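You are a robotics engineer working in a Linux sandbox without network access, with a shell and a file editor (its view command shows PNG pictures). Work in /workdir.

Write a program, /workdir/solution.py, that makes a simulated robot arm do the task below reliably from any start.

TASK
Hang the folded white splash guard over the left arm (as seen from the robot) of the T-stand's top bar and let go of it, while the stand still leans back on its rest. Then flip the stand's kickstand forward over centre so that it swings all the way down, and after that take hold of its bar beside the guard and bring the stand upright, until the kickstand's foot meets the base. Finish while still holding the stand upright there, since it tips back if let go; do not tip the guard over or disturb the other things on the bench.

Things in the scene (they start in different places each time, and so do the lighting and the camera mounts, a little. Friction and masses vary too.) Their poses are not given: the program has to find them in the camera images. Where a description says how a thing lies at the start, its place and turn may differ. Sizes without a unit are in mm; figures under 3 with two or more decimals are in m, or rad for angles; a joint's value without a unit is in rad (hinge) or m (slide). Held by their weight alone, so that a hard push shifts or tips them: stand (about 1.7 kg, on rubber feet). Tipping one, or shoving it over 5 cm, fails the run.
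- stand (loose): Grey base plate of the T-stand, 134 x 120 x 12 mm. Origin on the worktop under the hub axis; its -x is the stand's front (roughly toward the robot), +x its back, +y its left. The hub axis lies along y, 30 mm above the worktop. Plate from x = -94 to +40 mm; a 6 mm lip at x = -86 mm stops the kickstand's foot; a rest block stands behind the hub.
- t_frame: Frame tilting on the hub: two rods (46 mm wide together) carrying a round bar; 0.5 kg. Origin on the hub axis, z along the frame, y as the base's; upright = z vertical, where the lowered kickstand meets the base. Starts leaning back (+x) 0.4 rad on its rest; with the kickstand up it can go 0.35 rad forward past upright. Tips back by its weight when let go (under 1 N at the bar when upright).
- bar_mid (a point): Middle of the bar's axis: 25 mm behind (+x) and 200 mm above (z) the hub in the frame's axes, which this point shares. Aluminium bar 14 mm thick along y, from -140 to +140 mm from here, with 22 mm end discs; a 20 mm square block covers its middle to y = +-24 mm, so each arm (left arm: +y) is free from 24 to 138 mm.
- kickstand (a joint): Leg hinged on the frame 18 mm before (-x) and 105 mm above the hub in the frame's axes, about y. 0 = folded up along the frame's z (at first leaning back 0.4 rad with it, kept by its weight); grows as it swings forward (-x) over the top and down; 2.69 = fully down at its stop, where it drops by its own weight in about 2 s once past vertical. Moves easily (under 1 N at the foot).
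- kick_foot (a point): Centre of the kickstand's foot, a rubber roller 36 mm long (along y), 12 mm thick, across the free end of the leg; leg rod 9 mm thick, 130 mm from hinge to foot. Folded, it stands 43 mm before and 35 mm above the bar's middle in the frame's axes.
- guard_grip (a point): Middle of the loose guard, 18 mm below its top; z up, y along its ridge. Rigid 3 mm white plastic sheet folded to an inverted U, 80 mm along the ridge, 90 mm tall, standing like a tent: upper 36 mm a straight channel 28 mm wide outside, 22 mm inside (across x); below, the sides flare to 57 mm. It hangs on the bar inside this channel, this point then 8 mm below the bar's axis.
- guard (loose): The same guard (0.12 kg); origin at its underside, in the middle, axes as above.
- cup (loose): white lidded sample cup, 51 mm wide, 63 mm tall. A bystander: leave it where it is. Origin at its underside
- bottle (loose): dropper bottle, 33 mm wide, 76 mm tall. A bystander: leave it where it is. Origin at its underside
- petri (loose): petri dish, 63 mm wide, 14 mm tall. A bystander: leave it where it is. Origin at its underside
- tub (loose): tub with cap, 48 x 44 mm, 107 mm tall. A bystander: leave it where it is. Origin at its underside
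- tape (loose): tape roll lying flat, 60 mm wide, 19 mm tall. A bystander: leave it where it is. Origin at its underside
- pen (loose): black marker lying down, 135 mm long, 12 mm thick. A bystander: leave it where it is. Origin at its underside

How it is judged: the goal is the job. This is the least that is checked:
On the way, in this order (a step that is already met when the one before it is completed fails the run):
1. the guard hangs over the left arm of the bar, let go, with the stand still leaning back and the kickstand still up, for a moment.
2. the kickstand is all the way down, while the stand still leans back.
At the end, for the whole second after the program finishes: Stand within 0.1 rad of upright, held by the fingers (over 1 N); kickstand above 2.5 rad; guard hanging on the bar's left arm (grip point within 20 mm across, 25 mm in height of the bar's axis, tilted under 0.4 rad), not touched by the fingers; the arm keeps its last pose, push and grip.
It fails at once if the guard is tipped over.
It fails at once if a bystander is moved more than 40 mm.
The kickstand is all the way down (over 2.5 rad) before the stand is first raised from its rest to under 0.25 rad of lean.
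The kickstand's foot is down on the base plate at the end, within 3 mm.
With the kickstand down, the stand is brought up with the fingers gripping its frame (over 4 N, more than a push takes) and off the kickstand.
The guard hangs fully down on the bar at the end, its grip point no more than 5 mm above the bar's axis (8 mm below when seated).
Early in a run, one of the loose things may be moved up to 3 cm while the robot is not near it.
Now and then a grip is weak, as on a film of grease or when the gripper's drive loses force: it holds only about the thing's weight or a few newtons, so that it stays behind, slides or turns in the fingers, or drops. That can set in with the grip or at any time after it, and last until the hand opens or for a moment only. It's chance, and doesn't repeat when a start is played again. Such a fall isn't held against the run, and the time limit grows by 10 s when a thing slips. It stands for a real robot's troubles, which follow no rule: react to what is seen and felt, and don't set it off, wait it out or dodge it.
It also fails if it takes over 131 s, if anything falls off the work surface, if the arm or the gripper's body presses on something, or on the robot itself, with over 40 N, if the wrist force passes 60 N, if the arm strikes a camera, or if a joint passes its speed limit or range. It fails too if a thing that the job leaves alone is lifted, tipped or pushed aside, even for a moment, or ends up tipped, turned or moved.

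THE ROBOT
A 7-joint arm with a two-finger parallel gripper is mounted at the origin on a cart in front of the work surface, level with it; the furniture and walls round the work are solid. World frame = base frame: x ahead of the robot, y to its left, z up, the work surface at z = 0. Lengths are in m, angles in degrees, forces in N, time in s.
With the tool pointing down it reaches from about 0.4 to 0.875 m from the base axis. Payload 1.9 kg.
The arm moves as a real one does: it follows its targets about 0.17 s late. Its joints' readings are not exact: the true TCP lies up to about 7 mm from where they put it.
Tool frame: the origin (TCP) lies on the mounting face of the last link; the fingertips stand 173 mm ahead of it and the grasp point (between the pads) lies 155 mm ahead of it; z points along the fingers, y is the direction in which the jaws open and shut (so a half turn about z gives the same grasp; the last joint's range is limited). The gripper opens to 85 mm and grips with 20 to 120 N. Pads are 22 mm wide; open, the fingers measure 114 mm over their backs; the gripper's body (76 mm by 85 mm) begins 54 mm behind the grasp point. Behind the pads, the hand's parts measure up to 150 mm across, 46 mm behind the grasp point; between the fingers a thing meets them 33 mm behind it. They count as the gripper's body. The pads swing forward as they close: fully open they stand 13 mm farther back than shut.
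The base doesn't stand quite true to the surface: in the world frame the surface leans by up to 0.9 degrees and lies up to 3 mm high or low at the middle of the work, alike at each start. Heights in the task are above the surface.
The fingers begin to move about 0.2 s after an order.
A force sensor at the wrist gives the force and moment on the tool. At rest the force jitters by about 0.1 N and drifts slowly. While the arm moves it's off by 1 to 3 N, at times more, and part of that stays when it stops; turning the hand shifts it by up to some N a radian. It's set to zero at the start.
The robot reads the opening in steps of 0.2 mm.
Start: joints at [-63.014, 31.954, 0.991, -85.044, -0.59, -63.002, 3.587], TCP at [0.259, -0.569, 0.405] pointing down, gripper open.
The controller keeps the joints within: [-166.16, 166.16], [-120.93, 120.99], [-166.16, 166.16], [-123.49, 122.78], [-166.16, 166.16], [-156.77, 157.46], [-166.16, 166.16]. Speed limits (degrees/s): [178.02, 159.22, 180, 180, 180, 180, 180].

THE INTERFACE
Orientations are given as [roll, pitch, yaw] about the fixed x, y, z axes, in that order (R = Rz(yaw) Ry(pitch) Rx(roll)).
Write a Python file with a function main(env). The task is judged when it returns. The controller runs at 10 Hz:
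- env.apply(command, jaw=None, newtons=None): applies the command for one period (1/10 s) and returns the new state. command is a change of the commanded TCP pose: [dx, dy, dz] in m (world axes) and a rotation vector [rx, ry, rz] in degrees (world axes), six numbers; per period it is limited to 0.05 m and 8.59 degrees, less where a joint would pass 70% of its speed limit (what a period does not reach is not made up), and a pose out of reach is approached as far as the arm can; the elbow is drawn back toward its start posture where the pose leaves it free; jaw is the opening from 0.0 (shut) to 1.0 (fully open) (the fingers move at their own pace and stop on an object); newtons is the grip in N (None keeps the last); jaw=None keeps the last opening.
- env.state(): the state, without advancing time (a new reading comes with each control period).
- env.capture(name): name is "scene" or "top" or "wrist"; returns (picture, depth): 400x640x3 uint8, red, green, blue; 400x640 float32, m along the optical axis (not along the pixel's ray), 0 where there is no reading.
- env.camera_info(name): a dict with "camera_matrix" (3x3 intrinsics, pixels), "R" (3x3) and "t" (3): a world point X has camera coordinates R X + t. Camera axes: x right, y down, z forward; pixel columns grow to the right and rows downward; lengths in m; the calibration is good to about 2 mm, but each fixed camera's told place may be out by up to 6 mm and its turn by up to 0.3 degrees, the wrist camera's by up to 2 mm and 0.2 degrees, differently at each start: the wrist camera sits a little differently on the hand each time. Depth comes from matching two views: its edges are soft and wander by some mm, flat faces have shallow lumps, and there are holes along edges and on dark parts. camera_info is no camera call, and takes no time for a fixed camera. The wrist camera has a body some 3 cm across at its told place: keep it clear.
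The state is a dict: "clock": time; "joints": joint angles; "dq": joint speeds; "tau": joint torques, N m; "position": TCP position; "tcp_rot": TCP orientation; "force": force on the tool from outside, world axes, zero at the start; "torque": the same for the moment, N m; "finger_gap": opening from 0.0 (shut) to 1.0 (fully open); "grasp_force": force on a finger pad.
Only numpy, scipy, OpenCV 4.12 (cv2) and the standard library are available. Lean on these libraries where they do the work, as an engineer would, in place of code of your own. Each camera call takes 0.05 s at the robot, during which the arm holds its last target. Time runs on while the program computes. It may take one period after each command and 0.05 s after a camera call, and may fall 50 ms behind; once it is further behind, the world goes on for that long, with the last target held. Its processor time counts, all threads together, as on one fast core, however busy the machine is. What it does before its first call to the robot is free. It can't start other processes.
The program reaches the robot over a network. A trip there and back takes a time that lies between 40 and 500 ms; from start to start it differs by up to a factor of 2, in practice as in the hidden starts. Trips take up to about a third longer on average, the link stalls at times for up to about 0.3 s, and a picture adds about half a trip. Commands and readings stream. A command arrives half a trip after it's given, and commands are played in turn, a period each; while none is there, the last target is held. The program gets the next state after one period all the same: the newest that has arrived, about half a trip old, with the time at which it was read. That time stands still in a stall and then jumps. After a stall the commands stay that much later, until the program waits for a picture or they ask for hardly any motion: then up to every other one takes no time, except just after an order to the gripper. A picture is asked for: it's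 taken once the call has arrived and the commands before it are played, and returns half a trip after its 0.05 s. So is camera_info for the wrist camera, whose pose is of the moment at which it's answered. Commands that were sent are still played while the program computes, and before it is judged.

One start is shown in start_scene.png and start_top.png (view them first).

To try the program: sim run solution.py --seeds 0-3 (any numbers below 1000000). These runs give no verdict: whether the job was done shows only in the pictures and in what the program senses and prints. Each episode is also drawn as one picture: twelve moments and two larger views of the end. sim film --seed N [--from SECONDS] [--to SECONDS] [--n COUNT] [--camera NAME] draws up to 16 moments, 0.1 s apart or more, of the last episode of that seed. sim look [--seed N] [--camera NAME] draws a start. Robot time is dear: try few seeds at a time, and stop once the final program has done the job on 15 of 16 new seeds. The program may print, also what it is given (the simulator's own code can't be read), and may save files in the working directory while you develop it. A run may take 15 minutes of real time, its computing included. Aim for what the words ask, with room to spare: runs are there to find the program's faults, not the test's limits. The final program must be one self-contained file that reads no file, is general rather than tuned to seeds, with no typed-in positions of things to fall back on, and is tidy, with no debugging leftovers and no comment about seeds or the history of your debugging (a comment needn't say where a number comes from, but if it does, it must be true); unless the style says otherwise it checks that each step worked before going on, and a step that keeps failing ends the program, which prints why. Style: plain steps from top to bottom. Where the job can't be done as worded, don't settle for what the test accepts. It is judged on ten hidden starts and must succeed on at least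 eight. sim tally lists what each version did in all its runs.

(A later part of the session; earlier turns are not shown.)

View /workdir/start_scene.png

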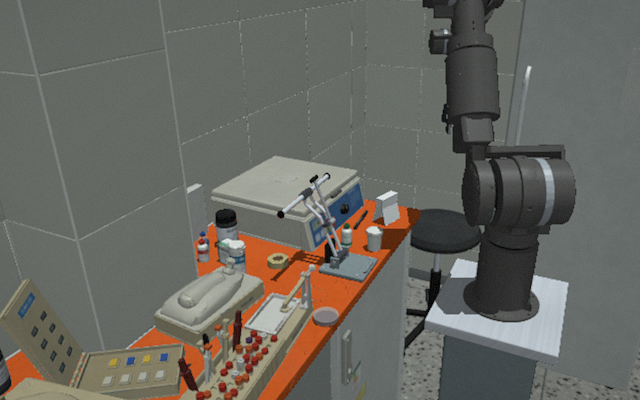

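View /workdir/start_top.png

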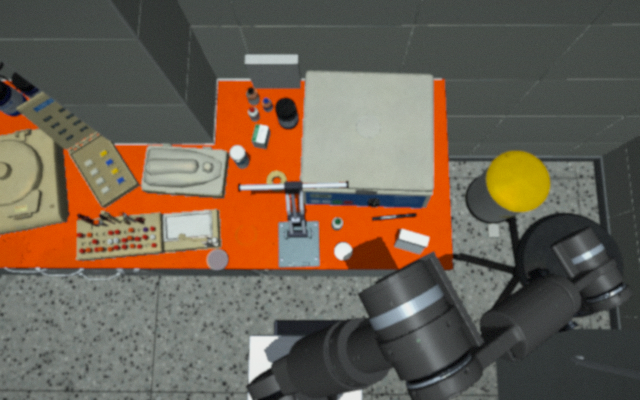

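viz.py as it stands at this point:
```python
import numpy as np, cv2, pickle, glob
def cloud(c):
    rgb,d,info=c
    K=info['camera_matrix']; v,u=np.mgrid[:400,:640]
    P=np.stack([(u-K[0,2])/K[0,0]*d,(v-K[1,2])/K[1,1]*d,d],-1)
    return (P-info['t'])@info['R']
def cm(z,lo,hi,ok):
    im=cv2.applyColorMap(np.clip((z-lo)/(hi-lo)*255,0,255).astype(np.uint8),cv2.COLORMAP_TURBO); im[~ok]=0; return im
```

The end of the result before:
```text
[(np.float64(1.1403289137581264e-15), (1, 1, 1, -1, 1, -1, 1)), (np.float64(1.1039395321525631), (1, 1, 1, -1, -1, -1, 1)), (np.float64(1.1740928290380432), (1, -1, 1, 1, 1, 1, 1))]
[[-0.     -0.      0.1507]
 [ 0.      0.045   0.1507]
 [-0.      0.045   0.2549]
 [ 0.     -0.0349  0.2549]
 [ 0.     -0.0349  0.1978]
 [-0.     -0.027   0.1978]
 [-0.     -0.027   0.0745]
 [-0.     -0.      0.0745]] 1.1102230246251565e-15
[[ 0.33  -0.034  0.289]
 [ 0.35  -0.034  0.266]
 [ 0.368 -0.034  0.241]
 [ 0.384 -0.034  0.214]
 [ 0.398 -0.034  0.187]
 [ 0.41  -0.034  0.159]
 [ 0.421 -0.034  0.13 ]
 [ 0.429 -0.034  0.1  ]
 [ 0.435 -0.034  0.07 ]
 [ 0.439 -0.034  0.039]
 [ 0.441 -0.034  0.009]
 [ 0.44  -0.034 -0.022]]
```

```bash
cd /workdir; cat > solution.py <<'E'
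"""Hang the splash guard on the T-stand, flip its kickstand down and bring it upright.

Poses are 4x4 matrices in the world frame, lengths in m, angles in rad. "The hand" is
the tool frame shifted to the grasp point. A stand pose has its origin on the worktop
under the hub; a guard pose has its origin in the middle of the guard's top face.
"""
import cv2
import numpy as np
from scipy import ndimage
from scipy.optimize import least_squares
from scipy.spatial.transform import Rotation

# Robot
PERIOD = 0.1
GRASP_AHEAD = 0.155
TIP_AHEAD = 0.018           # fingertips beyond the grasp point
FULL_OPENING = 0.085
PAD_WIDTH = 0.022
WRIST_TO_GRASP = 0.304
NEAREST_WRIST = 0.447       # nearer the base axis, low down, the elbow meets its limit

# Stand
REST_LEAN = 0.4
HUB = np.array([0.0, 0.0, 0.030])
BAR = np.array([0.025, 0.0, 0.200])       # in the frame's axes, from the hub
HINGE = np.array([-0.018, 0.0, 0.105])
LEG_LENGTH = 0.130
BAR_RADIUS = 0.007
BAR_LENGTH = 0.280
BLOCK_END = 0.024

# Guard
GUARD_LENGTH = 0.080
GUARD_WIDTH = 0.028
GUARD_HEIGHT = 0.090
SEATED_TOP = 0.010          # its top above the bar's axis when it hangs fully down

# Plan
GUARD_GRIP_DEPTH = 0.015    # grasp point below the guard's top
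HANG_AT = 0.094             # along the bar; leaves room for the pads next to the block
CARRY_HEIGHT = 0.375        # the guard's top, so that its hem clears the kickstand
HAND_TILT = 0.1             # backward tilt of the hand as it takes the bar
TRIES = 4


class StepFailed(Exception):
    """One try at a step did not work; the message says why."""


# ---------------------------------------------------------------- geometry

def pose(position=(0, 0, 0), rotation=Rotation.identity()):
    T = np.eye(4)
    T[:3, :3] = rotation.as_matrix()
    T[:3, 3] = position
    return T


def shift(x=0.0, y=0.0, z=0.0):
    return pose((x, y, z))


def turn(axis, angle):
    return pose(rotation=Rotation.from_euler(axis, angle))


def rotation_of(T):
    return Rotation.from_matrix(T[:3, :3])


def heading(T):
    return np.arctan2(T[1, 0], T[0, 0])


def seen_from(T, points):
    """World points in the axes of pose T."""
    return (points - T[:3, 3]) @ T[:3, :3]


def frame_pose(stand, lean=REST_LEAN):
    return stand @ pose(HUB) @ turn("y", lean)


def bar_pose(stand):
    """The middle of the resting bar, with the stand's axes."""
    return frame_pose(stand) @ pose(BAR) @ turn("y", -REST_LEAN)


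# The hand pointing down, jaws across a thing's x axis, camera on its -y side.
ASTRIDE = turn("z", -np.pi / 2) @ turn("x", np.pi)
STAND_TO_BAR = bar_pose(np.eye(4))


# ---------------------------------------------------------------- robot

class Robot:
    def __init__(self, env):
        self.env = env
        self.state = env.state()
        self.target = self.hand

    @property
    def hand(self):
        rotation = Rotation.from_euler("xyz", self.state["tcp_rot"], degrees=True)
        return pose(self.state["position"], rotation) @ shift(z=GRASP_AHEAD)

    @property
    def gap(self):
        return self.state["finger_gap"] * FULL_OPENING

    @property
    def force(self):
        return np.array(self.state["force"])

    def say(self, text):
        print(f"{self.state['clock']:5.1f} s  {text}")

    def step(self, hand, **gripper):
        """Command one period's motion, to this hand pose."""
        old, new = (T @ shift(z=-GRASP_AHEAD) for T in (self.target, hand))
        rotation = (rotation_of(new) * rotation_of(old).inv()).as_rotvec(degrees=True)
        self.state = self.env.apply(np.r_[new[:3, 3] - old[:3, 3], rotation], **gripper)
        self.target = hand

    def wait(self, seconds):
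        for _ in range(round(seconds / PERIOD)):
            self.step(self.target)

    def settle(self):
        """Wait until the state shows the outcome of all commands sent so far."""
        self.wait(0.4)
        self.env.camera_info("wrist")   # answered only once the commands are played
        self.wait(PERIOD)

    def move(self, goal, speed=0.2, stop=None):
        """Move in a smooth straight line. False if stop() cut the motion short."""
        start = self.target
        travel = goal[:3, 3] - start[:3, 3]
        swing = (rotation_of(goal) * rotation_of(start).inv()).as_rotvec()
        seconds = max(np.linalg.norm(travel) / speed, np.linalg.norm(swing) / 1.0, 0.2)
        count = int(np.ceil(1.5 * seconds / PERIOD))
        for share in (1 - np.cos(np.pi * np.arange(1, count + 1) / count)) / 2:
            self.step(pose(start[:3, 3] + share * travel,
                           Rotation.from_rotvec(share * swing) * rotation_of(start)))
            if stop and stop():
                return False
        return True

    def trim(self, tolerance=0.0008):
        """Come to rest and take out what the arm has fallen short of its target."""
        goal = self.target
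        self.settle()
        for _ in range(2):
            if np.linalg.norm(self.hand[:3, 3] - goal[:3, 3]) < tolerance:
                break
            self.target = self.hand
            self.move(goal, 0.05)
            self.settle()
        if np.linalg.norm(self.hand[:3, 3] - goal[:3, 3]) > 0.005:
            raise StepFailed("the arm does not reach its target")

    def approach(self, goal, speed, limit, what):
        """Move slowly; on meeting a force over the limit, back out and fail."""
        start, rest = self.target, self.force

        def blocked():
            return np.linalg.norm(self.force - rest) > limit

        if self.move(goal, speed, blocked):
            self.settle()
            if not blocked():
                return
        self.move(start, 0.1)
        raise StepFailed(f"met resistance while {what}")

    def rise(self, height, speed=0.15):
        """Go straight up until the grasp point is at least this high."""
        if self.target[2, 3] < height:
            self.move(shift(z=height - self.target[2, 3]) @ self.target, speed)

    def order_jaws(self, opening, newtons=None):
        self.step(self.target, jaw=opening / FULL_OPENING, newtons=newtons)

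    def jaws(self, opening, newtons=None):
        """Open or close the fingers and wait until they have stopped."""
        self.order_jaws(opening, newtons)
        self.settle()
        for _ in range(10):
            before = self.gap
            self.wait(0.2)
            if abs(self.gap - before) < 0.0003:
                break

    def look(self, camera="wrist"):
        self.wait(0.4)
        picture, depth = self.env.capture(camera)
        view = View(picture, depth, self.env.camera_info(camera))
        self.wait(PERIOD)
        return view


# ---------------------------------------------------------------- vision

class View:
    """One picture as world points, and the plane of the worktop in it."""

    def __init__(self, picture, depth, info):
        K = info["camera_matrix"]
        v, u = np.indices(depth.shape)
        rays = np.dstack([(u - K[0, 2]) / K[0, 0], (v - K[1, 2]) / K[1, 1], np.ones(depth.shape)])
        self.points = (rays * depth[..., None] - info["t"]) @ info["R"]
        self.valid = depth > 0
        self.brightness = picture.min(axis=2)
        self.surface = self.fit_surface()

    def fit_surface(self):
        points = self.points[::4, ::4][self.valid[::4, ::4]]
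        points = points[(abs(points[:, 2]) < 0.02) & (np.hypot(*points[:, :2].T) > 0.35)]
        if len(points) < 200:
            raise StepFailed("the worktop is not in view")
        terms = np.c_[points[:, :2] - points[:, :2].mean(axis=0), np.ones(len(points))]
        a, b, height = least_squares(lambda p: terms @ p - points[:, 2],
                                     [0, 0, np.median(points[:, 2])], lambda p: terms,
                                     loss="cauchy", f_scale=0.001).x
        return pose([*points[:, :2].mean(axis=0), height], Rotation.from_rotvec([b, -a, 0]))

    def blobs(self, points, mask):
        """The points of each connected patch of the mask."""
        mask = mask & self.valid
        closed = cv2.morphologyEx(mask.astype(np.uint8), cv2.MORPH_CLOSE, np.ones((3, 3)))
        labels, _ = ndimage.label(closed)
        for label, window in enumerate(ndimage.find_objects(labels), 1):
            patch = (labels[window] == label) & mask[window]
            if patch.sum() > 30:
                yield points[window][patch]


def footprint(points):
    """Centre, length, width and yaw (with y along the length) of points seen from above."""
    centre, (a, b), degrees = cv2.minAreaRect((points[:, :2] * 1000).astype(np.float32))
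    yaw = np.radians(degrees) + (np.pi / 2 if a > b else 0)
    yaw = (yaw + np.pi / 2) % np.pi - np.pi / 2
    return np.array(centre) / 1000, max(a, b) / 1000, min(a, b) / 1000, yaw


def within_reach(points):
    radius = np.hypot(points[..., 0], points[..., 1])
    return (radius > 0.35) & (radius < 0.875) & (points[..., 0] > 0)


def find_guard(view, band, tolerance):
    """The guard standing on the worktop: the patch at its height with its top's size."""
    points = seen_from(view.surface, view.points)
    found = []
    for blob in view.blobs(points, within_reach(view.points) & (points[..., 2] > GUARD_HEIGHT - band)):
        centre, length, width, yaw = footprint(blob)
        top = np.percentile(blob[:, 2], 70)
        misfit = abs(length - GUARD_LENGTH) + abs(width - GUARD_WIDTH) + 2 * abs(top - GUARD_HEIGHT)
        if misfit < tolerance:
            found.append((misfit, view.surface @ shift(*centre, top) @ turn("z", yaw)))
    if not found:
        raise StepFailed("the guard is not seen standing on the worktop")
    return min(found, key=lambda item: item[0])[1]


def find_stand(view):
    """Roughly, from above: the long thin patch at the height of the resting bar."""
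    height = STAND_TO_BAR[2, 3]
    points = seen_from(view.surface, view.points)
    found = []
    for blob in view.blobs(points, within_reach(view.points) & (abs(points[..., 2] - height - 0.03) < 0.05)):
        centre, _, _, yaw = footprint(blob)
        arms = blob[abs((blob[:, :2] - centre) @ [-np.sin(yaw), np.cos(yaw)]) > 0.04]
        if len(arms) < 30:
            continue
        centre, length, width, yaw = footprint(arms)
        misfit = abs(length - BAR_LENGTH) + abs(width - 2 * BAR_RADIUS)
        if misfit < 0.06:
            found.append((misfit, view.surface @ shift(*centre, height) @ turn("z", yaw)))
    if not found:
        raise StepFailed("the stand's bar is not seen")
    return min(found, key=lambda item: item[0])[1] @ np.linalg.inv(STAND_TO_BAR)


def span(values, cell=0.001):
    """Both ends of the longest densely filled stretch of values."""
    counts, edges = np.histogram(values, np.arange(values.min() - cell, values.max() + 2 * cell, cell))
    counts = ndimage.uniform_filter1d(counts.astype(float), 3)
    dense = counts > 0.35 * np.percentile(counts[counts > 0], 75)
    labels, _ = ndimage.label(ndimage.binary_closing(np.pad(dense, 4), np.ones(5))[4:-4])
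    run = max(ndimage.find_objects(labels), key=lambda s: s[0].stop - s[0].start)[0]
    return edges[run.start], edges[run.stop]


def refine_stand(view, stand, keep_yaw=False):
    """Fit a cylinder to the bare bar, then centre it along its length on the block."""
    bar = bar_pose(stand)
    points = view.points[view.valid]
    points = points[(abs(seen_from(bar, points)) < (0.05, 0.17, 0.03)).all(axis=1)]
    for window in (0.045, 0.012):
        x, y, z = seen_from(bar, points).T
        bare = (abs(x) < window) & (z > -0.006) & (z < 0.016) & (y < HANG_AT - 0.046)
        bare &= (abs(y) > BLOCK_END + 0.004) & (y > -0.13)
        if bare.sum() < 150:
            raise StepFailed("the bar is not where it was expected")
        x, y, z = x[bare], y[bare], z[bare]
        yaw_weight = 1e3 if keep_yaw else 0.02

        def misfit(p):
            return np.r_[np.hypot(x - p[0] + p[2] * y, z - p[1]) - BAR_RADIUS, yaw_weight * p[2]]

        across, up, yaw = least_squares(misfit, [np.median(x), np.median(z) - BAR_RADIUS, 0],
                                        loss="soft_l1", f_scale=0.0007, x_scale=[1, 1, 20]).x
        bar = bar @ shift(across, 0, up) @ turn("z", yaw)
        x, y, z = seen_from(bar @ turn("y", REST_LEAN), points).T
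        block = (abs(x) < 0.012) & (z > 0.004) & (z < 0.0125) & (np.hypot(x, z) > 0.0093) & (abs(y) < 0.07)
        if keep_yaw:
            block &= abs(y) < BLOCK_END + 0.008
        if block.sum() < 100:
            raise StepFailed("the bar's block is not seen")
        low, high = span(y[block])
        print("   dbg stand", np.round([across * 1e3, up * 1e3, np.degrees(yaw), low * 1e3, high * 1e3], 1), bare.sum())
        if abs(high - low - 2 * BLOCK_END) > 0.008:
            raise StepFailed("the bar's block is not seen whole")
        bar = bar @ shift(y=(low + high) / 2)
    return bar @ np.linalg.inv(STAND_TO_BAR)


def measure_guard(view, expected):
    """The guard's pose near an expected one, from its top face and that face's -y end."""
    points = seen_from(expected, view.points)
    near = (abs(points) < (0.024, 0.075, 0.04)).all(axis=2) & (view.brightness > 60)
    near = points[near & view.valid]
    strip = near[(abs(near[:, 0]) < 0.007) & (abs(near[:, 1]) < 0.025)]
    if len(strip) < 300:
        return None
    slope, height = least_squares(lambda p: p[0] * strip[:, 1] + p[1] - strip[:, 2],
                                  [0, np.median(strip[:, 2])], loss="cauchy", f_scale=0.001).x
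    face = shift(z=height) @ turn("x", np.arctan(slope))
    top = seen_from(face, near)
    top = top[abs(top[:, 2]) < 0.0018]
    left, right = span(top[:, 0], 0.0005)
    end, far = span(top[:, 1], 0.0005)
    print("   dbg guard", np.round([height * 1e3, np.degrees(slope), left * 1e3, right * 1e3, end * 1e3, far * 1e3], 1))
    if abs(right - left - GUARD_WIDTH) > 0.007:
        return None
    return expected @ face @ shift((left + right) / 2, end + GUARD_LENGTH / 2)


def kickstand_angle(view, stand, lean):
    """The leg's joint angle, from its points ahead of the frame; None if it is not seen."""
    x, y, z = seen_from(frame_pose(stand, lean) @ pose(HINGE), view.points[view.valid]).T
    radius, angle = np.hypot(x, z), np.arctan2(-x, z)
    leg = (abs(y) < 0.006) & (radius > 0.06) & (radius < 0.11) & (angle > -0.15) & (angle < 2.85)
    if leg.sum() < 30:
        return None
    return np.median(angle[leg] + np.sign(angle[leg] - lean) * 0.004 / radius[leg])


# ---------------------------------------------------------------- steps

def leaned_into_reach(hand):
    """Lean the hand outward about its grasp point where the elbow could not fold enough."""
    x, y, _ = position = hand[:3, 3]
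    radius = np.hypot(x, y)
    lean = np.arcsin(max(NEAREST_WRIST - radius, 0) / WRIST_TO_GRASP)
    return pose(position, Rotation.from_rotvec(np.array([-y, x, 0]) * lean / radius) * rotation_of(hand))


def facing(guard, yaw):
    """The guard's pose or its half turn, whichever is headed nearer to yaw."""
    return guard if np.cos(heading(guard) - yaw) > 0 else guard @ turn("z", np.pi)


def guard_in_hand(robot, view, held):
    """The guard's pose in the hand's axes, measured anew; None if it is not there."""
    if abs(robot.gap - GUARD_WIDTH) > 0.005:
        return None
    guard = measure_guard(view, robot.hand @ held)
    return None if guard is None else np.linalg.inv(robot.hand) @ guard


def pick_guard(robot, guard):
    """Grip the guard by its channel and lift it a little. Returns its pose in the hand."""
    guard = facing(guard, 0.5)
    robot.order_jaws(FULL_OPENING)
    robot.rise(0.33)
    robot.move(guard @ shift(z=0.24) @ ASTRIDE, 0.25)
    robot.move(leaned_into_reach(guard @ shift(y=0.01, z=0.11) @ ASTRIDE))
    guard = facing(find_guard(robot.look(), 0.004, 0.02), heading(guard))

    grip = leaned_into_reach(guard @ shift(z=-GUARD_GRIP_DEPTH) @ ASTRIDE)
    robot.order_jaws(0.052)
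    robot.move(shift(z=0.05) @ grip, 0.12)
    robot.trim(0.0015)
    robot.approach(grip, 0.05, 6, "reaching for the guard")
    robot.trim(0.0015)
    robot.jaws(0, 60)
    robot.say(f"dbg gripped {robot.gap:.4f} {robot.state['grasp_force']:.1f}")

    robot.move(shift(z=0.025) @ grip, 0.05)
    held = guard_in_hand(robot, robot.look(), np.linalg.inv(grip) @ guard)
    if held is None or held[2, 3] > -GUARD_GRIP_DEPTH + 0.005 or robot.state["grasp_force"] < 15:
        robot.move(grip, 0.04)
        robot.jaws(0.052)
        robot.rise(0.15, 0.08)
        raise StepFailed("the guard did not come up firmly with the fingers")
    return held


def hang_guard(robot, stand, held):
    """Carry the guard over the left arm, lower it onto the bar and let go."""
    def hand_for(top_above_bar):
        return bar_pose(stand) @ shift(y=HANG_AT, z=top_above_bar) @ np.linalg.inv(held)

    def check_guard(view):
        measured = guard_in_hand(robot, view, held)
        if measured is None:
            raise StepFailed("the guard has slipped out of the fingers")
        return measured

    def dropped():
        return robot.gap < GUARD_WIDTH - 0.005

    robot.rise(CARRY_HEIGHT - GUARD_GRIP_DEPTH, 0.2)
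    robot.move(shift(y=-0.04) @ hand_for(CARRY_HEIGHT - STAND_TO_BAR[2, 3]), 0.25, dropped)
    view = robot.look()
    held = check_guard(view)
    stand = refine_stand(view, stand)

    robot.move(hand_for(GUARD_HEIGHT + 0.025), 0.1)
    view = robot.look()
    held = check_guard(view)
    stand = refine_stand(view, stand, keep_yaw=True)

    robot.move(hand_for(0.05), 0.05)
    robot.trim()
    robot.approach(hand_for(SEATED_TOP + 0.002), 0.025, 6, "lowering the guard")
    robot.jaws(0.052)
    robot.move(shift(z=0.04) @ robot.target, 0.06)
    return stand


def check_hanging(robot, stand):
    """Look at the hung guard. Returns the stand and where the guard begins along the bar."""
    robot.order_jaws(FULL_OPENING)
    robot.move(bar_pose(stand) @ shift(y=0.07, z=0.085) @ ASTRIDE, 0.1)
    view = robot.look()
    stand = refine_stand(view, stand, keep_yaw=True)
    guard = measure_guard(view, bar_pose(stand) @ shift(y=HANG_AT, z=SEATED_TOP))
    if guard is None:
        raise StepFailed("the guard is not on the bar")
    across, along, up = seen_from(bar_pose(stand), guard[:3, 3])
    robot.say(f"guard's top: {across * 1e3:.1f} mm across, {along * 1e3:.1f} mm along, {up * 1e3:.1f} mm above the bar")
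    if abs(across) > 0.012 or up > SEATED_TOP + 0.005:
        raise StepFailed("the guard is not seated on the bar")
    return stand, along - GUARD_LENGTH / 2


def flip_kickstand(robot, stand):
    """Push the foot forward over centre with the shut fingers, and see it fall."""
    hinge = frame_pose(stand) @ pose(HINGE) @ turn("y", -REST_LEAN)
    height = LEG_LENGTH * np.cos(REST_LEAN) - 0.011 + TIP_AHEAD
    behind = hinge @ shift(LEG_LENGTH * np.sin(REST_LEAN) + 0.036, 0, height) @ ASTRIDE
    past = hinge @ shift(-0.030, 0, height) @ ASTRIDE

    robot.order_jaws(0, 20)
    robot.rise(behind[2, 3] + 0.045)
    robot.move(shift(z=0.045) @ behind, 0.12)
    robot.trim(0.002)
    robot.approach(behind, 0.06, 6, "reaching behind the kickstand")
    robot.approach(past, 0.06, 7, "pushing the kickstand")
    robot.move(shift(z=0.03) @ past, 0.1)
    for _ in range(4):
        robot.wait(0.6)
        angle = kickstand_angle(robot.look(), stand, REST_LEAN)
        robot.say(f"dbg kick {angle}")
        if angle is not None and angle > 2.6:
            robot.say(f"kickstand down at {angle:.2f} rad")
            return
    raise StepFailed("the kickstand has not swung all the way down")


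def raise_stand(robot, stand, along):
    """Grip the bar and swing it about the hub until the foot meets the base."""
    grip = bar_pose(stand) @ shift(-0.001, along) @ turn("y", HAND_TILT) @ shift(z=0.003) @ ASTRIDE
    robot.order_jaws(0.045)
    robot.move(grip @ shift(z=-0.05), 0.12)
    robot.trim()
    robot.approach(grip, 0.04, 6, "reaching for the bar")
    robot.trim()
    rest = robot.force
    robot.jaws(0, 25)
    robot.say(f"dbg gripped {robot.gap:.4f} {robot.state['grasp_force']:.1f} {robot.force - rest}")
    robot.look()
    on_frame = np.linalg.inv(frame_pose(stand)) @ grip
    outward = 0.0
    radial = BAR / np.linalg.norm(BAR)
    lean = REST_LEAN
    while lean > -0.04:
        lean -= 0.005 if lean > 0.05 else 0.0015
        frame = frame_pose(stand, lean)
        f = (robot.force - rest) @ frame[:3, :3]
        outward += np.clip(2e-5 * (f @ radial), -2e-4, 2e-4)
        robot.step(frame @ pose(radial * outward) @ on_frame)
        print("   dbg", round(lean, 3), f.round(1), round(outward * 1e3, 1), ((robot.hand - robot.target)[:3, 3] * 1e3).round(1), round(robot.state["grasp_force"], 1))
        if lean < 0.04 and f[0] > 5:
            break
    robot.settle()
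    robot.say(f"{robot.force - rest} {kickstand_angle(robot.look(), stand, 0)}")


def main(env):
    robot = Robot(env)
    view = robot.look("top")
    stand = find_stand(view)
    held = pick_guard(robot, find_guard(view, 0.022, 0.035))
    stand = hang_guard(robot, stand, held)
    stand, guard_start = check_hanging(robot, stand)
    flip_kickstand(robot, stand)
    raise_stand(robot, stand, (BLOCK_END + guard_start) / 2)
E
cat > t.py <<'E'
from solution import *
import pickle,glob,time
np.set_printoptions(suppress=True,precision=1)
def sh(T): return np.r_[T[:3,3]*1e3,rotation_of(T).as_euler('xyz',degrees=True)]
for f in glob.glob('d/x_*'):
    o=pickle.load(open(f,'rb'));t=time.time();v=View(*o['top'][0]);s=find_stand(v);print('top',sh(bar_pose(s)),sh(find_guard(v,.022,.035)),time.time()-t)
    for n in('g1','g2'): v=View(*o[n][0]);g=find_guard(v,.004,.02);print(n,sh(g),sh(v.surface))
    for n in('b1','b2','b3','b4','b5','b6'):
        t=time.time()
        try: print(n,sh(bar_pose(refine_stand(View(*o[n][0]),s))),kickstand_angle(View(*o[n][0]),s,.4),time.time()-t)
        except StepFailed as e: print(n,e)
E
python3 t.py
```

```text
top [557.  178.1 200.7   0.4   0.2  10.4] [ 400.2 -308.1   81.7    0.4   -0.2   54.5] 0.06032538414001465
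g1 [ 408.9 -306.9   93.8    0.2   -0.6   52.5] [ 453.9 -225.4    4.4    0.6   -0.2   -0. ]
g2 [ 396.8 -324.5   92.7    0.4   -0.5   52.3] [ 448.9 -268.2    3.     0.7    0.     0. ]
   dbg stand [ -2.    7.1   0.5 -24.5  21.5] 1000
   dbg stand [  0.    0.1  -0.  -23.   23. ] 929
b1 [555.4 176.2 207.8   0.4   0.1  10.9] 0.04539321837963115 0.07277774810791016
   dbg stand [ -1.4   7.6   0.2 -26.5  19.5] 2726
   dbg stand [ -0.    0.    0.1 -23.   23. ] 2607
b2 [556.3 174.3 208.3   0.4   0.1  10.7] 0.04643190396404379 0.0665140151977539
   dbg stand [ -1.3   6.9   1.1 -25.3  20.7] 1042
   dbg stand [ -0.4   0.   -0.6 -22.9  23.1] 1031
b3 [555.8 175.6 207.5   0.4   0.1  10.8] 0.042913176411381086 0.06409668922424316
   dbg stand [ -4.    6.7   0.1 -23.9  21.1] 3317
   dbg stand [ -0.    0.   -0.  -22.5  22.5] 3251
b4 [553.3 176.  207.4   0.4   0.2  10.5] None 0.0656442642211914
   dbg stand [ -2.4   8.3   0.3 -26.5  20.5] 2842
   dbg stand [  0.    0.1  -0.  -23.5  23.5] 2995
b5 [555.3 174.6 209.    0.4   0.1  10.7] 0.05255915871318558 0.06607604026794434
   dbg stand [-5.3  2.8  0.4  9.2 21.2] 2723
b6 the bar's block is not seen whole
top [564.2  68.8 208.    0.2   0.3 -10.1] [ 410.3 -144.6   92.2    0.3   -0.1   61.3] 0.04141521453857422
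g1 [ 416.8 -122.8   94.2    0.5   -0.7   60.3] [ 442.2 -132.     3.7    0.8    0.1    0. ]
g2 [ 415.  -123.5   93.5    0.5   -0.6   59.6] [ 438.8 -164.2    2.5    0.8    0.1    0. ]
   dbg stand [ -8.4  -0.7  -0.9 -21.   26. ] 877
   dbg stand [  0.   -0.1  -0.  -23.5  23.5] 971
b1 [556.5  72.7 207.3   0.2   0.3 -11. ] 0.07616943609005859 0.07353425025939941
   dbg stand [ -8.8  -0.3  -0.4 -17.7  28.3] 2695
   dbg stand [ -0.   0.   0. -23.  23.] 2866
b2 [556.5  75.5 207.8   0.2   0.3 -10.5] 0.08119806669774474 0.07113122940063477
   dbg stand [ -8.4  -0.2   0.  -19.4  26.6] 987
   dbg stand [ -0.5  -0.   -0.8 -23.   23. ] 1078
b3 [556.1  73.9 207.8   0.2   0.3 -10.8] 0.08552251112205572 0.07003068923950195
   dbg stand [ -9.2  -0.7  -1.  -21.5  26.5] 3236
   dbg stand [  0.   0.  -0. -24.  24.] 3259
b4 [555.6  72.9 207.4   0.2   0.3 -11. ] 0.003991917488664624 0.07616639137268066
   dbg stand [ -7.    0.2  -0.7 -20.4  26.6] 3046
   dbg stand [ -0.    0.    0.  -23.5  23.5] 3062
b5 [557.9  73.  208.2   0.2   0.3 -10.7] 0.06914917340801244 0.07134580612182617
   dbg stand [-11.1  -4.9  -0.2 -24.  -11. ] 3124
b6 the bar's block is not seen whole
```

```bash
cd /workdir; python3 - <<'E'
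s=open('solution.py').read()
s=s.replace('''def find_guard(view, band, tolerance):
    """The guard standing on the worktop: the patch at its height with its top's size."""
    points = seen_from(view.surface, view.points)
    found = []
    for blob in view.blobs(points, within_reach(view.points) & (points[..., 2] > GUARD_HEIGHT - band)):
''','''def find_guard(view, close):
    """The guard standing on the worktop: the patch at its height with its top's size."""
    below, above, tolerance = (0.004, 0.015, 0.016) if close else (0.022, 1.0, 0.035)
    points = seen_from(view.surface, view.points)
    level = (points[..., 2] > GUARD_HEIGHT - below) & (points[..., 2] < GUARD_HEIGHT + above)
    found = []
    for blob in view.blobs(points, within_reach(view.points) & level):
''')
a=s.index("    robot.move(leaned_into_reach(guard @ shift(y=0.01, z=0.11)");b=s.index('    robot.approach(grip, 0.05, 6, "reaching for the guard")')
s=s[:a]+'''    for height in (0.12, 0.045):    # the second look shows if it was moved meanwhile
        robot.move(leaned_into_reach(guard @ shift(z=height) @ ASTRIDE), 0.15)
        guard = facing(find_guard(robot.look(), close=True), heading(guard))
        robot.say(f"dbg guard {guard[:3, 3].round(4)} {robot.state['joints'].round(1)}")

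    grip = leaned_into_reach(guard @ shift(z=-GUARD_GRIP_DEPTH) @ ASTRIDE)
    robot.order_jaws(CLEAR_OF_GUARD)
    robot.move(shift(z=0.045) @ grip, 0.06)
    robot.trim(0.0015)
'''+s[b:]
s=s.replace("robot.jaws(0.052)","robot.jaws(CLEAR_OF_GUARD)").replace("HANG_AT = ","CLEAR_OF_GUARD = 0.047      # opening that passes over the channel\nHANG_AT = ")
s=s.replace("find_guard(view, 0.022, 0.035)","find_guard(view, close=False)")
open('solution.py','w').write(s)
E
cat > wrap.txt <<'E'

_main = main
def main(env):
    import pickle, time, traceback
    rec={'pics':[],'log':[]}
    class Rec:
        def state(s): return env.state()
        def apply(s,c,**k):
            st=env.apply(c,**k); rec['log'].append((c,k,st)); return st
        def capture(s,n):
            r=env.capture(n); rec['pics'].append([n,rec['log'][-1][2],*r]); return r
        def camera_info(s,n):
            i=env.camera_info(n)
            if rec['pics'] and len(rec['pics'][-1])==4: rec['pics'][-1].append(i)
            return i
    try: _main(Rec())
    except Exception: print(traceback.format_exc())
    f='d/r_%d.pkl'%(time.time_ns()%10**8); print('saved',f); pickle.dump(rec,open(f,'wb'))
E
cat > dev.sh <<'E'
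cat solution.py wrap.txt > dev.py; sim run dev.py --seeds $1
E
cat > pics.py <<'E'
import sys;from viz import *
r=pickle.load(open(sys.argv[1],'rb'));t=[]
for p in r['pics']:
    im=p[2][...,::-1].copy();cv2.putText(im,'%.1f'%p[1]['clock'],(5,25),0,.8,(0,255,0),2);t.append(im)
if len(sys.argv)>2:t=[t[int(i)] for i in sys.argv[2:]]
while len(t)%3:t.append(t[0]*0)
cv2.imwrite('a.png',np.vstack([np.hstack(t[i:i+3]) for i in range(0,len(t),3)]))
E
sh dev.sh 0
```

```text
seed 0: ran (24.32 s)
  peaks (forces smoothed over 0.04 s; joint_speed as a share of its limit): {'wrist_N': 5.31, 'joint_speed': 0.43}
  printed:
      6.7 s  dbg guard [ 0.4147 -0.1221  0.0931] [-1.600e+01  1.780e+01  9.000e-01 -1.154e+02  1.000e-01 -4.970e+01
      1.400e+01]
      8.6 s  dbg guard [ 0.4142 -0.1231  0.0928] [ -11.3   25.5   -1.8 -118.4    2.7  -39.3   15.7]
     13.7 s  dbg gripped 0.0276 21.1
       dbg guard [ -0.1  -0.2 -14.2  13.3 -43.   28. ]
       dbg guard [ -0.1   0.1 -14.1  13.4 -39.1  31.9]
       dbg stand [ -9.2  -0.7   0.4 -17.1  29.9] 1233
       dbg stand [ -0.2  -0.1   0.3 -23.5  23.5] 1334
       dbg guard [ -0.   -0.  -13.9  13.6 -40.3  30.7]
       dbg stand [-0.2  0.6 -0.  -8.5 21.5] 866
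    Traceback (most recent call last):
      File "/workdir/dev.py", line 542, in main
        try: _main(Rec())
             ~~~~~^^^^^^^
      File "/workdir/dev.py", line 523, in main
        stand = hang_guard(robot, stand, held)
      File "/workdir/dev.py", line 439, in hang_guard
        stand = refine_stand(view, stand, keep_yaw=True)
      File "/workdir/dev.py", line 327, in refine_stand
        raise StepFailed("the bar's block is not seen whole")
    program.StepFailed: the bar's block is not seen whole
    
    saved d/r_37855134.pkl
seed 0 drawn, picture: /workdir/pics/film_7_0.png
1 run
```

```bash
cd /workdir; python3 pics.py d/r_37855134.pkl
```

View /workdir/a.png

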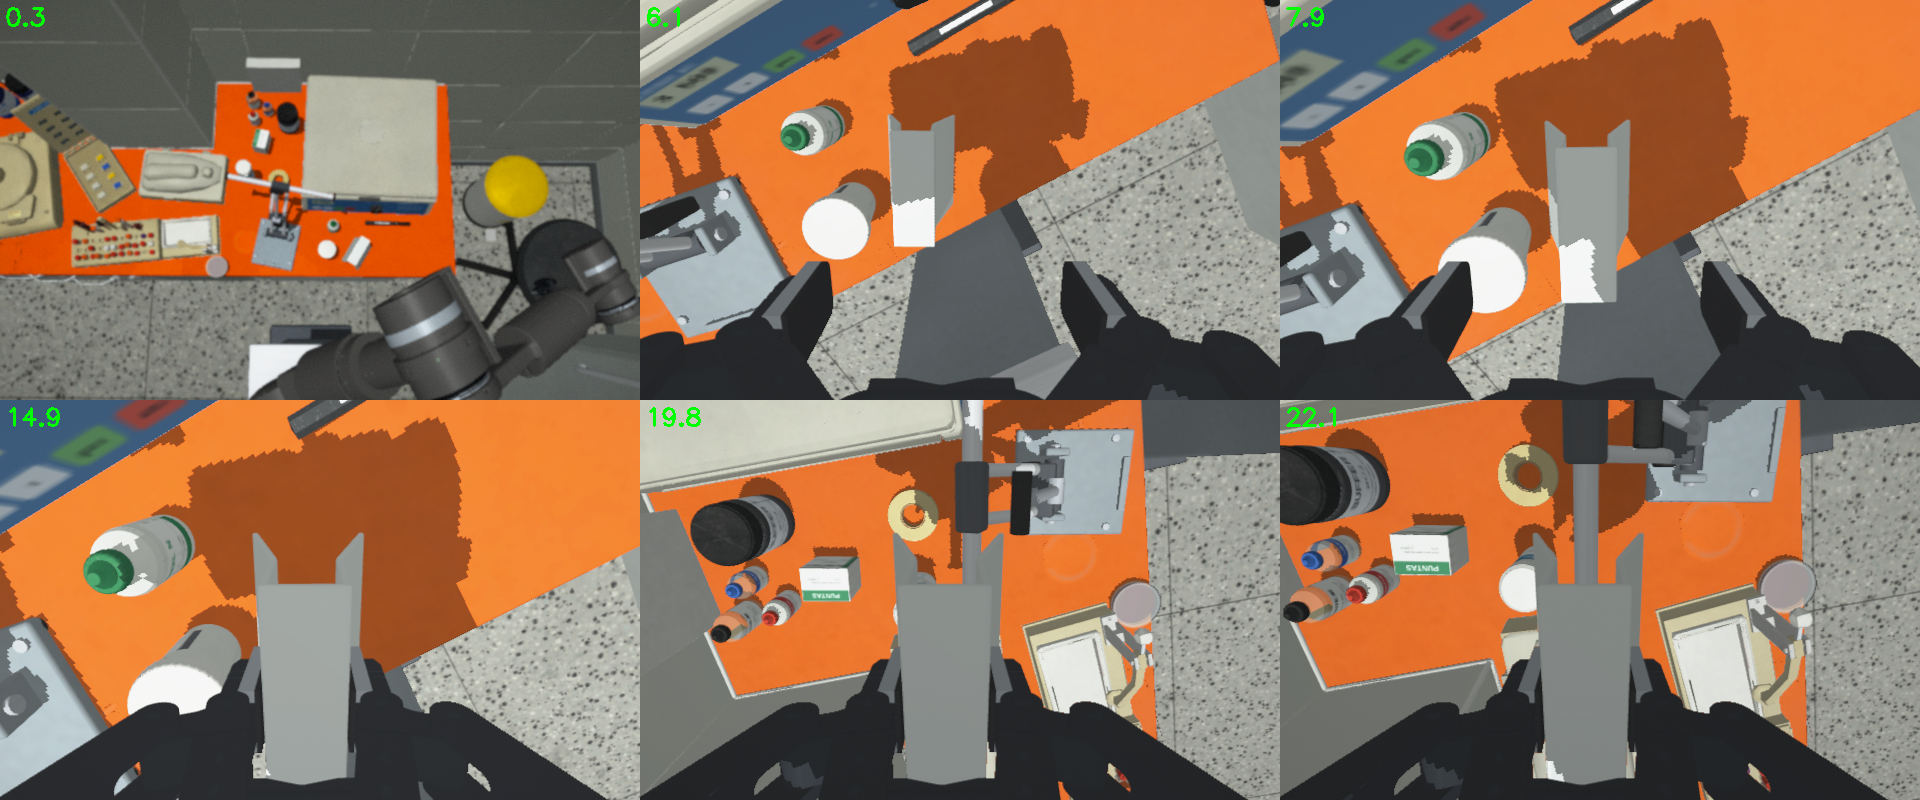

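```bash
cd /workdir; python3 - <<'E'
s=open('solution.py').read()
s=s.replace('''        if abs(high - low - 2 * BLOCK_END) > 0.008:
            raise StepFailed("the bar's block is not seen whole")
        bar = bar @ shift(y=(low + high) / 2)
''','''        if not 0.015 < high - low < 2 * BLOCK_END + 0.008:
            raise StepFailed("the bar's block is not seen clearly")
        bar = bar @ shift(y=high - BLOCK_END)
''').replace("then centre it along its length on the block","then place it lengthwise by the block's left end")
open('solution.py','w').write(s)
import pickle
for c,k,st in pickle.load(open('d/r_37855134.pkl','rb'))['log'][95:150]: print(round(st['clock'],1),k,round(st['finger_gap']*85,1),round(st['grasp_force'],1),st['force'].round(1))
E
sh dev.sh 0
```

```text
11.2 {} 47.0 0.0 [-1.6  0.5 -0. ]
11.3 {} 47.0 0.0 [-1.9 -0.2 -0.4]
11.4 {} 47.0 0.0 [-1.1 -0.2 -0.7]
11.5 {} 47.0 0.0 [-1.3 -0.1 -0.1]
11.6 {} 47.0 0.0 [-1.3  0.   0.4]
11.9 {} 47.0 0.0 [-0.6 -0.  -0.2]
12.1 {} 47.0 0.0 [-1.   0.  -0.3]
12.2 {} 47.0 0.0 [-0.8 -0.  -0.1]
12.2 {} 47.0 0.0 [-0.9  0.2 -0.1]
12.3 {} 47.0 0.0 [-1.   0.3 -0.1]
12.7 {} 47.0 0.0 [-0.9  0.2 -0. ]
12.8 {'jaw': 0.0, 'newtons': 60} 47.0 0.0 [-1.   0.2  0.1]
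12.8 {} 47.0 0.0 [-1.   0.2 -0. ]
12.9 {} 47.0 0.0 [-1.   0.1  0.1]
13.1 {} 47.0 0.0 [-0.8  0.1  0.1]
13.2 {} 33.7 0.0 [-0.6  0.2  0.1]
13.5 {} 27.4 32.5 [-1.9  0.2 -1.4]
13.6 {} 27.6 21.2 [-1.9 -0.1  1.5]
13.7 {} 27.6 21.1 [-0.9 -0.2  1.3]
13.8 {} 27.6 21.0 [-0.9 -0.1  0.6]
13.9 {} 27.6 21.0 [-1.1  0.2  0.3]
14.0 {} 27.6 21.0 [-1.3 -0.2  0.5]
14.1 {} 27.6 20.8 [-1.3  0.4 -1. ]
14.2 {} 27.6 20.8 [-1.6  0.5 -1.6]
14.3 {} 27.6 20.8 [-1.5 -0.6 -2.1]
14.4 {} 27.6 20.8 [-1.2 -0.2 -1.8]
14.5 {} 27.6 20.8 [-0.8  0.  -0.9]
14.6 {} 27.6 20.8 [-1.2 -0.5 -1.3]
14.7 {} 27.6 20.8 [-1.2  0.1 -1.4]
14.8 {} 27.6 20.8 [-1.1  0.3 -1.1]
14.9 {} 27.6 20.8 [-1.3 -0.3 -1.9]
15.5 {} 27.6 20.8 [-1.4 -0.3 -1.5]
15.6 {} 27.6 20.8 [-1.2 -0.3 -1.5]
15.7 {} 27.6 20.8 [-1.2 -0.2 -1.5]
15.8 {} 27.6 20.8 [-1.3 -0.3 -1.5]
15.9 {} 27.6 20.8 [-0.9  0.3 -2.2]
16.0 {} 27.6 20.7 [-1.7  0.2 -1.2]
16.1 {} 27.6 20.7 [-0.7 -0.1 -1.5]
16.2 {} 27.6 20.7 [-1.  -0.9 -2.4]
16.3 {} 27.6 20.7 [-0.8  0.  -1.8]
16.4 {} 27.6 20.7 [-2.6 -1.  -1.2]
16.5 {} 27.6 20.7 [-1.6  1.1 -1.3]
16.6 {} 27.6 20.8 [-1.8 -0.7 -2. ]
16.7 {} 27.6 20.7 [-1.5  1.  -1.7]
16.8 {} 27.6 20.7 [-0.9  0.5 -1.2]
16.9 {} 27.6 20.7 [-1.  -0.1 -2.9]
17.0 {} 27.6 20.7 [-1.7 -0.1 -0.8]
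17.1 {} 27.6 20.7 [-1.2  0.5  0.8]
17.2 {} 27.6 20.7 [-1.  -0.4 -2.2]
17.3 {} 27.6 20.9 [-1.9  0.2 -1.4]
17.4 {} 27.6 20.9 [-1.9  0.2 -2.9]
17.5 {} 27.6 20.9 [-0.8  1.4 -3.2]
17.6 {} 27.6 20.9 [-0.8  1.  -1.7]
17.7 {} 27.6 20.9 [-2.6  0.6 -1.3]
17.8 {} 27.6 20.9 [-1.  -0.1 -1.2]
seed 0: ran (71.71 s)
  peaks (forces smoothed over 0.04 s; joint_speed as a share of its limit): {'wrist_N': 12.05, 'joint_speed': 0.43}
  printed:
      6.7 s  dbg guard [ 0.4147 -0.1221  0.0931] [-1.600e+01  1.780e+01  9.000e-01 -1.154e+02  1.000e-01 -4.970e+01
      1.400e+01]
      8.6 s  dbg guard [ 0.4142 -0.1231  0.0928] [ -11.3   25.5   -1.8 -118.4    2.7  -39.3   15.7]
     13.7 s  dbg gripped 0.0270 59.3
       dbg guard [ -0.2  -0.1 -14.   13.  -43.   28. ]
       dbg guard [ -0.    0.1 -14.1  13.4 -39.1  31.9]
       dbg stand [ -9.2  -0.7   0.4 -16.3  29.7] 1233
       dbg stand [ -0.1  -0.1   0.2 -23.   24. ] 1336
       dbg guard [  0.   -0.  -13.8  13.7 -40.2  30.8]
       dbg stand [-0.4  0.7 -0.  -8.6 22.4] 883
       dbg stand [ 0. -0.  0. -7. 24.] 886
       dbg stand [  0.8   0.1  -0.  -23.5  22.5] 1433
       dbg stand [ -0.   0.  -0. -22.  24.] 1360
       dbg guard [  0.8   0.6 -13.8  12.2 -39.1  40.4]
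     34.0 s  guard's top: -0.8 mm across, 94.9 mm along, 10.8 mm above the bar
     44.1 s  dbg kick 2.6943652898000003
     44.1 s  kickstand down at 2.69 rad
     55.3 s  dbg gripped 0.0127 26.6 [ 1.84537037 -0.29174177 -2.09555168]
       dbg 0.395 [ 2.  -3.2 -8. ] -0.2 [2.1 0.2 0.6] 25.9
       dbg 0.39 [ 1.9 -3.  -8.5] -0.3 [3.  0.  0.3] 25.9
       dbg 0.385 [ 1.9 -2.9 -8.8] -0.5 [ 4.  -0.1 -0. ] 25.8
       dbg 0.38 [  1.7  -2.3 -10.3] -0.7 [ 5.  -0.2  0.4] 25.6
       dbg 0.375 [  1.7  -1.3 -11.8] -0.9 [ 5.8 -0.5  0.5] 25.9
       dbg 0.37 [ 1.4  0.9 -8.8] -1.1 [ 6.1 -0.4  0.5] 26.2
       dbg 0.365 [ 1.9 -2.  -4.9] -1.1 [ 6.  -0.1  0.6] 26.4
       dbg 0.36 [ 2.4 -0.6 -3.2] -1.2 [ 6.1 -0.1  0.6] 26.7
       dbg 0.355 [ 3.2 -0.3  0.7] -1.2 [ 6.2 -0.1  0.4] 27.0
       dbg 0.35 [ 3.5 -0.4  4. ] -1.1 [ 6.1 -0.1  0.3] 27.2
       dbg 0.345 [ 3.9 -0.2  6.4] -1.0 [ 6.  -0.   0.2] 27.3
       dbg 0.34 [4.3 0.  7.3] -0.8 [ 6.  -0.   0.1] 27.2
       dbg 0.335 [ 3.9 -0.7  7.6] -0.6 [ 5.8 -0.  -0. ] 27.2
       dbg 0.33 [ 3.  -0.9  6.3] -0.5 [ 5.7  0.  -0.1] 27.1
       dbg 0.325 [ 3.5 -0.3  6.3] -0.4 [ 5.6  0.  -0.2] 27.1
       dbg 0.32 [ 3.8 -0.7  5. ] -0.3 [ 5.5  0.  -0.2] 27.1
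       dbg 0.315 [3.7 0.5 5.2] -0.2 [ 5.4  0.  -0.3] 27.1
       dbg 0.31 [3.6 0.2 5.5] -0.0 [ 5.3  0.  -0.4] 27.1
       dbg 0.305 [3.  0.  6.2] 0.1 [ 5.2  0.  -0.5] 27.1
       dbg 0.3 [2.7 0.5 5.5] 0.2 [ 5.1  0.  -0.6] 27.1
       dbg 0.295 [3.3 1.1 6.3] 0.3 [ 4.9  0.  -0.6] 27.1
       dbg 0.29 [3.6 1.1 5.9] 0.5 [ 4.9  0.  -0.8] 27.1
       dbg 0.285 [3.5 1.5 5.7] 0.6 [ 4.7  0.  -0.8] 27.1
       dbg 0.28 [3.2 2.  5.3] 0.7 [ 4.6  0.  -0.9] 27.0
       dbg 0.275 [3.3 2.1 4.7] 0.8 [ 4.6 -0.  -1. ] 27.0
       dbg 0.27 [3.3 3.1 4. ] 0.9 [ 4.6 -0.  -1.1] 27.0
       dbg 0.265 [2.8 3.  3.6] 1.0 [ 4.5 -0.1 -1.1] 26.9
       dbg 0.26 [3.1 3.6 2.9] 1.0 [ 4.4 -0.1 -1.1] 26.8
       dbg 0.255 [2.6 4.1 1.9] 1.1 [ 4.3 -0.1 -1.1] 26.7
       dbg 0.25 [2.5 4.7 0.1] 1.1 [ 4.3 -0.1 -1. ] 26.6
       dbg 0.245 [ 2.6  4.8 -0.8] 1.1 [ 4.2 -0.3 -1. ] 26.5
       dbg 0.24 [ 2.6  4.2 -2. ] 1.0 [ 4.3 -0.5 -0.9] 26.4
       dbg 0.235 [ 1.8  3.9 -3. ] 1.0 [ 4.3 -0.6 -0.8] 26.3
       dbg 0.23 [ 2.3  4.2 -3.7] 0.9 [ 4.3 -0.7 -0.7] 26.2
       dbg 0.225 [ 1.6  3.1 -5.1] 0.8 [ 4.5 -0.8 -0.6] 26.2
       dbg 0.22 [ 1.9  3.  -5.7] 0.7 [ 4.4 -0.8 -0.4] 26.1
       dbg 0.215 [ 1.9  2.4 -6.3] 0.6 [ 4.5 -0.8 -0.3] 26.0
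       dbg 0.21 [ 1.9  1.9 -7.7] 0.4 [ 4.6 -0.8 -0.2] 26.0
       dbg 0.205 [ 1.5  2.2 -7.9] 0.3 [ 4.7 -0.7 -0.1] 26.0
       dbg 0.2 [ 0.9  2.4 -7.8] 0.1 [ 4.8 -0.7  0. ] 26.0
       dbg 0.195 [ 0.8  2.1 -8.5] -0.0 [ 4.8 -0.7  0.1] 26.0
       dbg 0.19 [ 0.8  2.1 -8.2] -0.2 [ 4.9 -0.6  0.3] 26.0
       dbg 0.185 [ 1.2  1.4 -8.2] -0.3 [ 5.  -0.6  0.4] 26.0
       dbg 0.18 [ 1.   1.8 -7.3] -0.5 [ 5.1 -0.5  0.4] 26.1
       dbg 0.175 [ 1.2  1.9 -6.8] -0.6 [ 5.2 -0.5  0.5] 26.1
       dbg 0.17 [ 1.7  2.6 -6.2] -0.7 [ 5.3 -0.4  0.5] 26.2
       dbg 0.165 [ 1.8  2.7 -4.7] -0.8 [ 5.4 -0.4  0.6] 26.3
       dbg 0.16 [ 1.2  2.7 -4.2] -0.9 [ 5.5 -0.4  0.6] 26.4
       dbg 0.155 [ 1.2  3.1 -2.8] -1.0 [ 5.5 -0.4  0.6] 26.6
       dbg 0.15 [ 2.   3.4 -1.1] -1.0 [ 5.6 -0.5  0.6] 26.7
       dbg 0.145 [1.6 3.7 1.1] -1.0 [ 5.6 -0.5  0.6] 26.8
       dbg 0.14 [1.4 3.6 2.4] -0.9 [ 5.6 -0.5  0.5] 27.0
       dbg 0.135 [2.3 3.6 3.3] -0.8 [ 5.6 -0.5  0.4] 27.1
       dbg 0.13 [2.4 3.9 4.8] -0.7 [ 5.5 -0.5  0.3] 27.1
       dbg 0.125 [2.4 4.3 5.6] -0.6 [ 5.6 -0.5  0.2] 27.1
       dbg 0.12 [2.7 4.3 5.5] -0.5 [ 5.4 -0.5  0.1] 27.1
       dbg 0.115 [2.8 4.4 5. ] -0.4 [ 5.4 -0.5  0. ] 27.1
       dbg 0.11 [2.4 4.  5.3] -0.3 [ 5.2 -0.5 -0. ] 27.1
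       dbg 0.105 [2.3 4.  5.5] -0.2 [ 5.2 -0.5 -0.2] 27.1
       dbg 0.1 [2.2 4.3 5.2] -0.1 [ 5.1 -0.5 -0.2] 27.1
       dbg 0.095 [2.4 4.4 5.4] 0.1 [ 4.9 -0.5 -0.3] 27.0
       dbg 0.09 [2.1 4.4 4.4] 0.1 [ 4.8 -0.5 -0.3] 26.9
       dbg 0.085 [2.1 4.  3.6] 0.2 [ 4.7 -0.5 -0.4] 26.9
       dbg 0.08 [2.  4.9 2.3] 0.3 [ 4.7 -0.5 -0.4] 26.8
       dbg 0.075 [2.1 4.1 1.3] 0.3 [ 4.5 -0.5 -0.4] 26.6
       dbg 0.07 [ 1.5  4.9 -0.5] 0.3 [ 4.4 -0.6 -0.3] 26.5
       dbg 0.065 [ 0.9  4.6 -1.5] 0.3 [ 4.4 -0.7 -0.2] 26.4
       dbg 0.06 [ 0.8  4.1 -2. ] 0.2 [ 4.4 -0.8 -0.1] 26.3
       dbg 0.055 [ 1.   3.8 -3.3] 0.2 [ 4.4 -0.9 -0. ] 26.3
       dbg 0.05 [ 1.1  3.  -5.1] 0.1 [ 4.4 -0.9  0.1] 26.2
       dbg 0.048 [ 0.7  2.8 -5.5] -0.0 [ 3.8 -0.8  0.3] 26.1
       dbg 0.047 [ 0.1  2.6 -6.5] -0.2 [ 3.1 -0.7  0.5] 26.0
       dbg 0.045 [ 0.7  1.9 -7.7] -0.3 [ 2.5 -0.5  0.8] 26.0
       dbg 0.044 [ 0.4  1.6 -8.3] -0.5 [ 2.  -0.4  1. ] 25.9
       dbg 0.042 [ 0.3  1.2 -9.4] -0.7 [ 2.  -0.3  1.2] 25.9
       dbg 0.041 [ 0.1  1.2 -9.5] -0.9 [ 2.2 -0.2  1.3] 25.9
       dbg 0.039 [ 0.1  1.5 -8.6] -1.0 [ 2.4 -0.2  1.4] 26.0
       dbg 0.038 [ 0.1  1.5 -8.3] -1.2 [ 2.5 -0.1  1.5] 26.0
       dbg 0.036 [ 0.   1.7 -7.6] -1.3 [ 2.6 -0.1  1.6] 26.1
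       dbg 0.035 [-0.1  1.2 -6.4] -1.5 [ 2.8 -0.1  1.7] 26.2
       dbg 0.033 [ 0.1  1.2 -4.4] -1.6 [ 2.9 -0.1  1.7] 26.4
       dbg 0.032 [ 0.5  0.8 -2.9] -1.6 [ 3.  -0.1  1.7] 26.6
       dbg 0.03 [ 0.8  1.  -0.9] -1.6 [ 3.  -0.1  1.7] 26.7
       dbg 0.029 [0.9 0.6 1. ] -1.6 [ 3.1 -0.1  1.6] 26.9
       dbg 0.027 [1.2 0.8 3.2] -1.5 [ 3.1 -0.1  1.5] 27.1
       dbg 0.026 [1.5 0.5 5.2] -1.4 [ 3.2 -0.1  1.4] 27.2
       dbg 0.024 [1.7 0.5 6.2] -1.3 [ 3.1 -0.1  1.2] 27.2
       dbg 0.023 [1.5 0.2 6. ] -1.2 [ 3.1 -0.1  1.1] 27.1
       dbg 0.021 [1.7 0.2 5.8] -1.1 [ 3.  -0.1  1. ] 27.1
       dbg 0.02 [1.6 0.3 5. ] -1.0 [ 2.9 -0.1  0.9] 27.1
       dbg 0.018 [1.5 0.8 5.1] -0.9 [ 2.8 -0.   0.8] 27.1
       dbg 0.017 [1.7 0.6 5.1] -0.7 [ 2.7 -0.   0.7] 27.1
       dbg 0.015 [1.6 0.7 5.2] -0.6 [ 3.  -0.1  0.6] 27.1
       dbg 0.014 [1.6 0.7 5.2] -0.5 [ 2.4 -0.   0.5] 27.1
       dbg 0.012 [1.8 0.7 5.1] -0.4 [ 2.4 -0.   0.4] 27.1
       dbg 0.011 [1.8 0.5 5. ] -0.3 [ 2.6 -0.1  0.3] 27.1
       dbg 0.009 [1.8 0.6 4.8] -0.2 [ 2.8 -0.1  0.2] 27.0
       dbg 0.008 [1.9 0.8 4.4] -0.1 [ 2.7 -0.1  0.1] 26.9
       dbg 0.006 [1.5 1.1 3.4] -0.1 [ 2.5 -0.1  0.1] 26.8
       dbg 0.005 [1.2 1.1 2.5] -0.0 [ 2.5 -0.1  0.1] 26.7
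       dbg 0.003 [1.2 1.7 1.1] 0.0 [ 2.4 -0.1  0.1] 26.6
       dbg 0.002 [ 1.3  1.9 -0.3] 0.0 [ 2.3 -0.1  0.1] 26.5
       dbg 0.0 [ 1.3  1.6 -2.6] -0.0 [ 2.3 -0.2  0.2] 26.3
       dbg -0.001 [ 1.2  1.7 -4.1] -0.1 [ 2.2 -0.2  0.3] 26.2
       dbg -0.003 [ 0.8  2.  -6.2] -0.2 [ 2.2 -0.2  0.4] 26.0
       dbg -0.004 [ 0.4  2.  -7.6] -0.4 [ 2.2 -0.3  0.6] 26.0
       dbg -0.006 [ 0.4  1.6 -8.9] -0.6 [ 2.3 -0.4  0.9] 25.9
       dbg -0.007 [  0.5   0.9 -10. ] -0.8 [ 2.3 -0.5  1.1] 25.8
       dbg -0.009 [  0.3   1.  -10.6] -1.0 [ 2.4 -0.5  1.3] 25.7
       dbg -0.01 [ -0.2   0.4 -10.9] -1.2 [ 2.5 -0.5  1.4] 25.7
       dbg -0.012 [ -0.1   0.3 -11.3] -1.4 [ 2.6 -0.4  1.6] 25.7
       dbg -0.013 [ -0.1   0.2 -11.5] -1.6 [ 2.8 -0.4  1.7] 25.7
       dbg -0.015 [  0.4  -0.  -11.7] -1.8 [ 3.  -0.3  1.9] 25.7
       dbg -0.016 [  0.8  -0.1 -11.5] -2.0 [ 3.2 -0.3  2. ] 25.7
       dbg -0.018 [  1.5  -0.4 -10.5] -2.2 [ 3.3 -0.2  2.2] 25.8
       dbg -0.019 [ 2.1 -0.1 -9. ] -2.3 [ 3.5 -0.2  2.3] 25.9
       dbg -0.021 [ 2.8 -0.8 -7.4] -2.5 [ 3.7 -0.2  2.4] 26.1
       dbg -0.022 [ 3.4 -0.5 -5.7] -2.6 [ 3.8 -0.2  2.4] 26.2
       dbg -0.024 [ 4.4 -0.8 -3.4] -2.6 [ 4.  -0.2  2.4] 26.4
       dbg -0.025 [ 5.3 -1.1 -1.5] -2.6 [ 4.2 -0.2  2.4] 26.5
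     70.2 s  [ 6.67960457 -2.44326875  1.80992698] 2.683587247379278
    saved d/r_80466386.pkl
seed 0 drawn, picture: /workdir/pics/film_8_0.png
1 run
```

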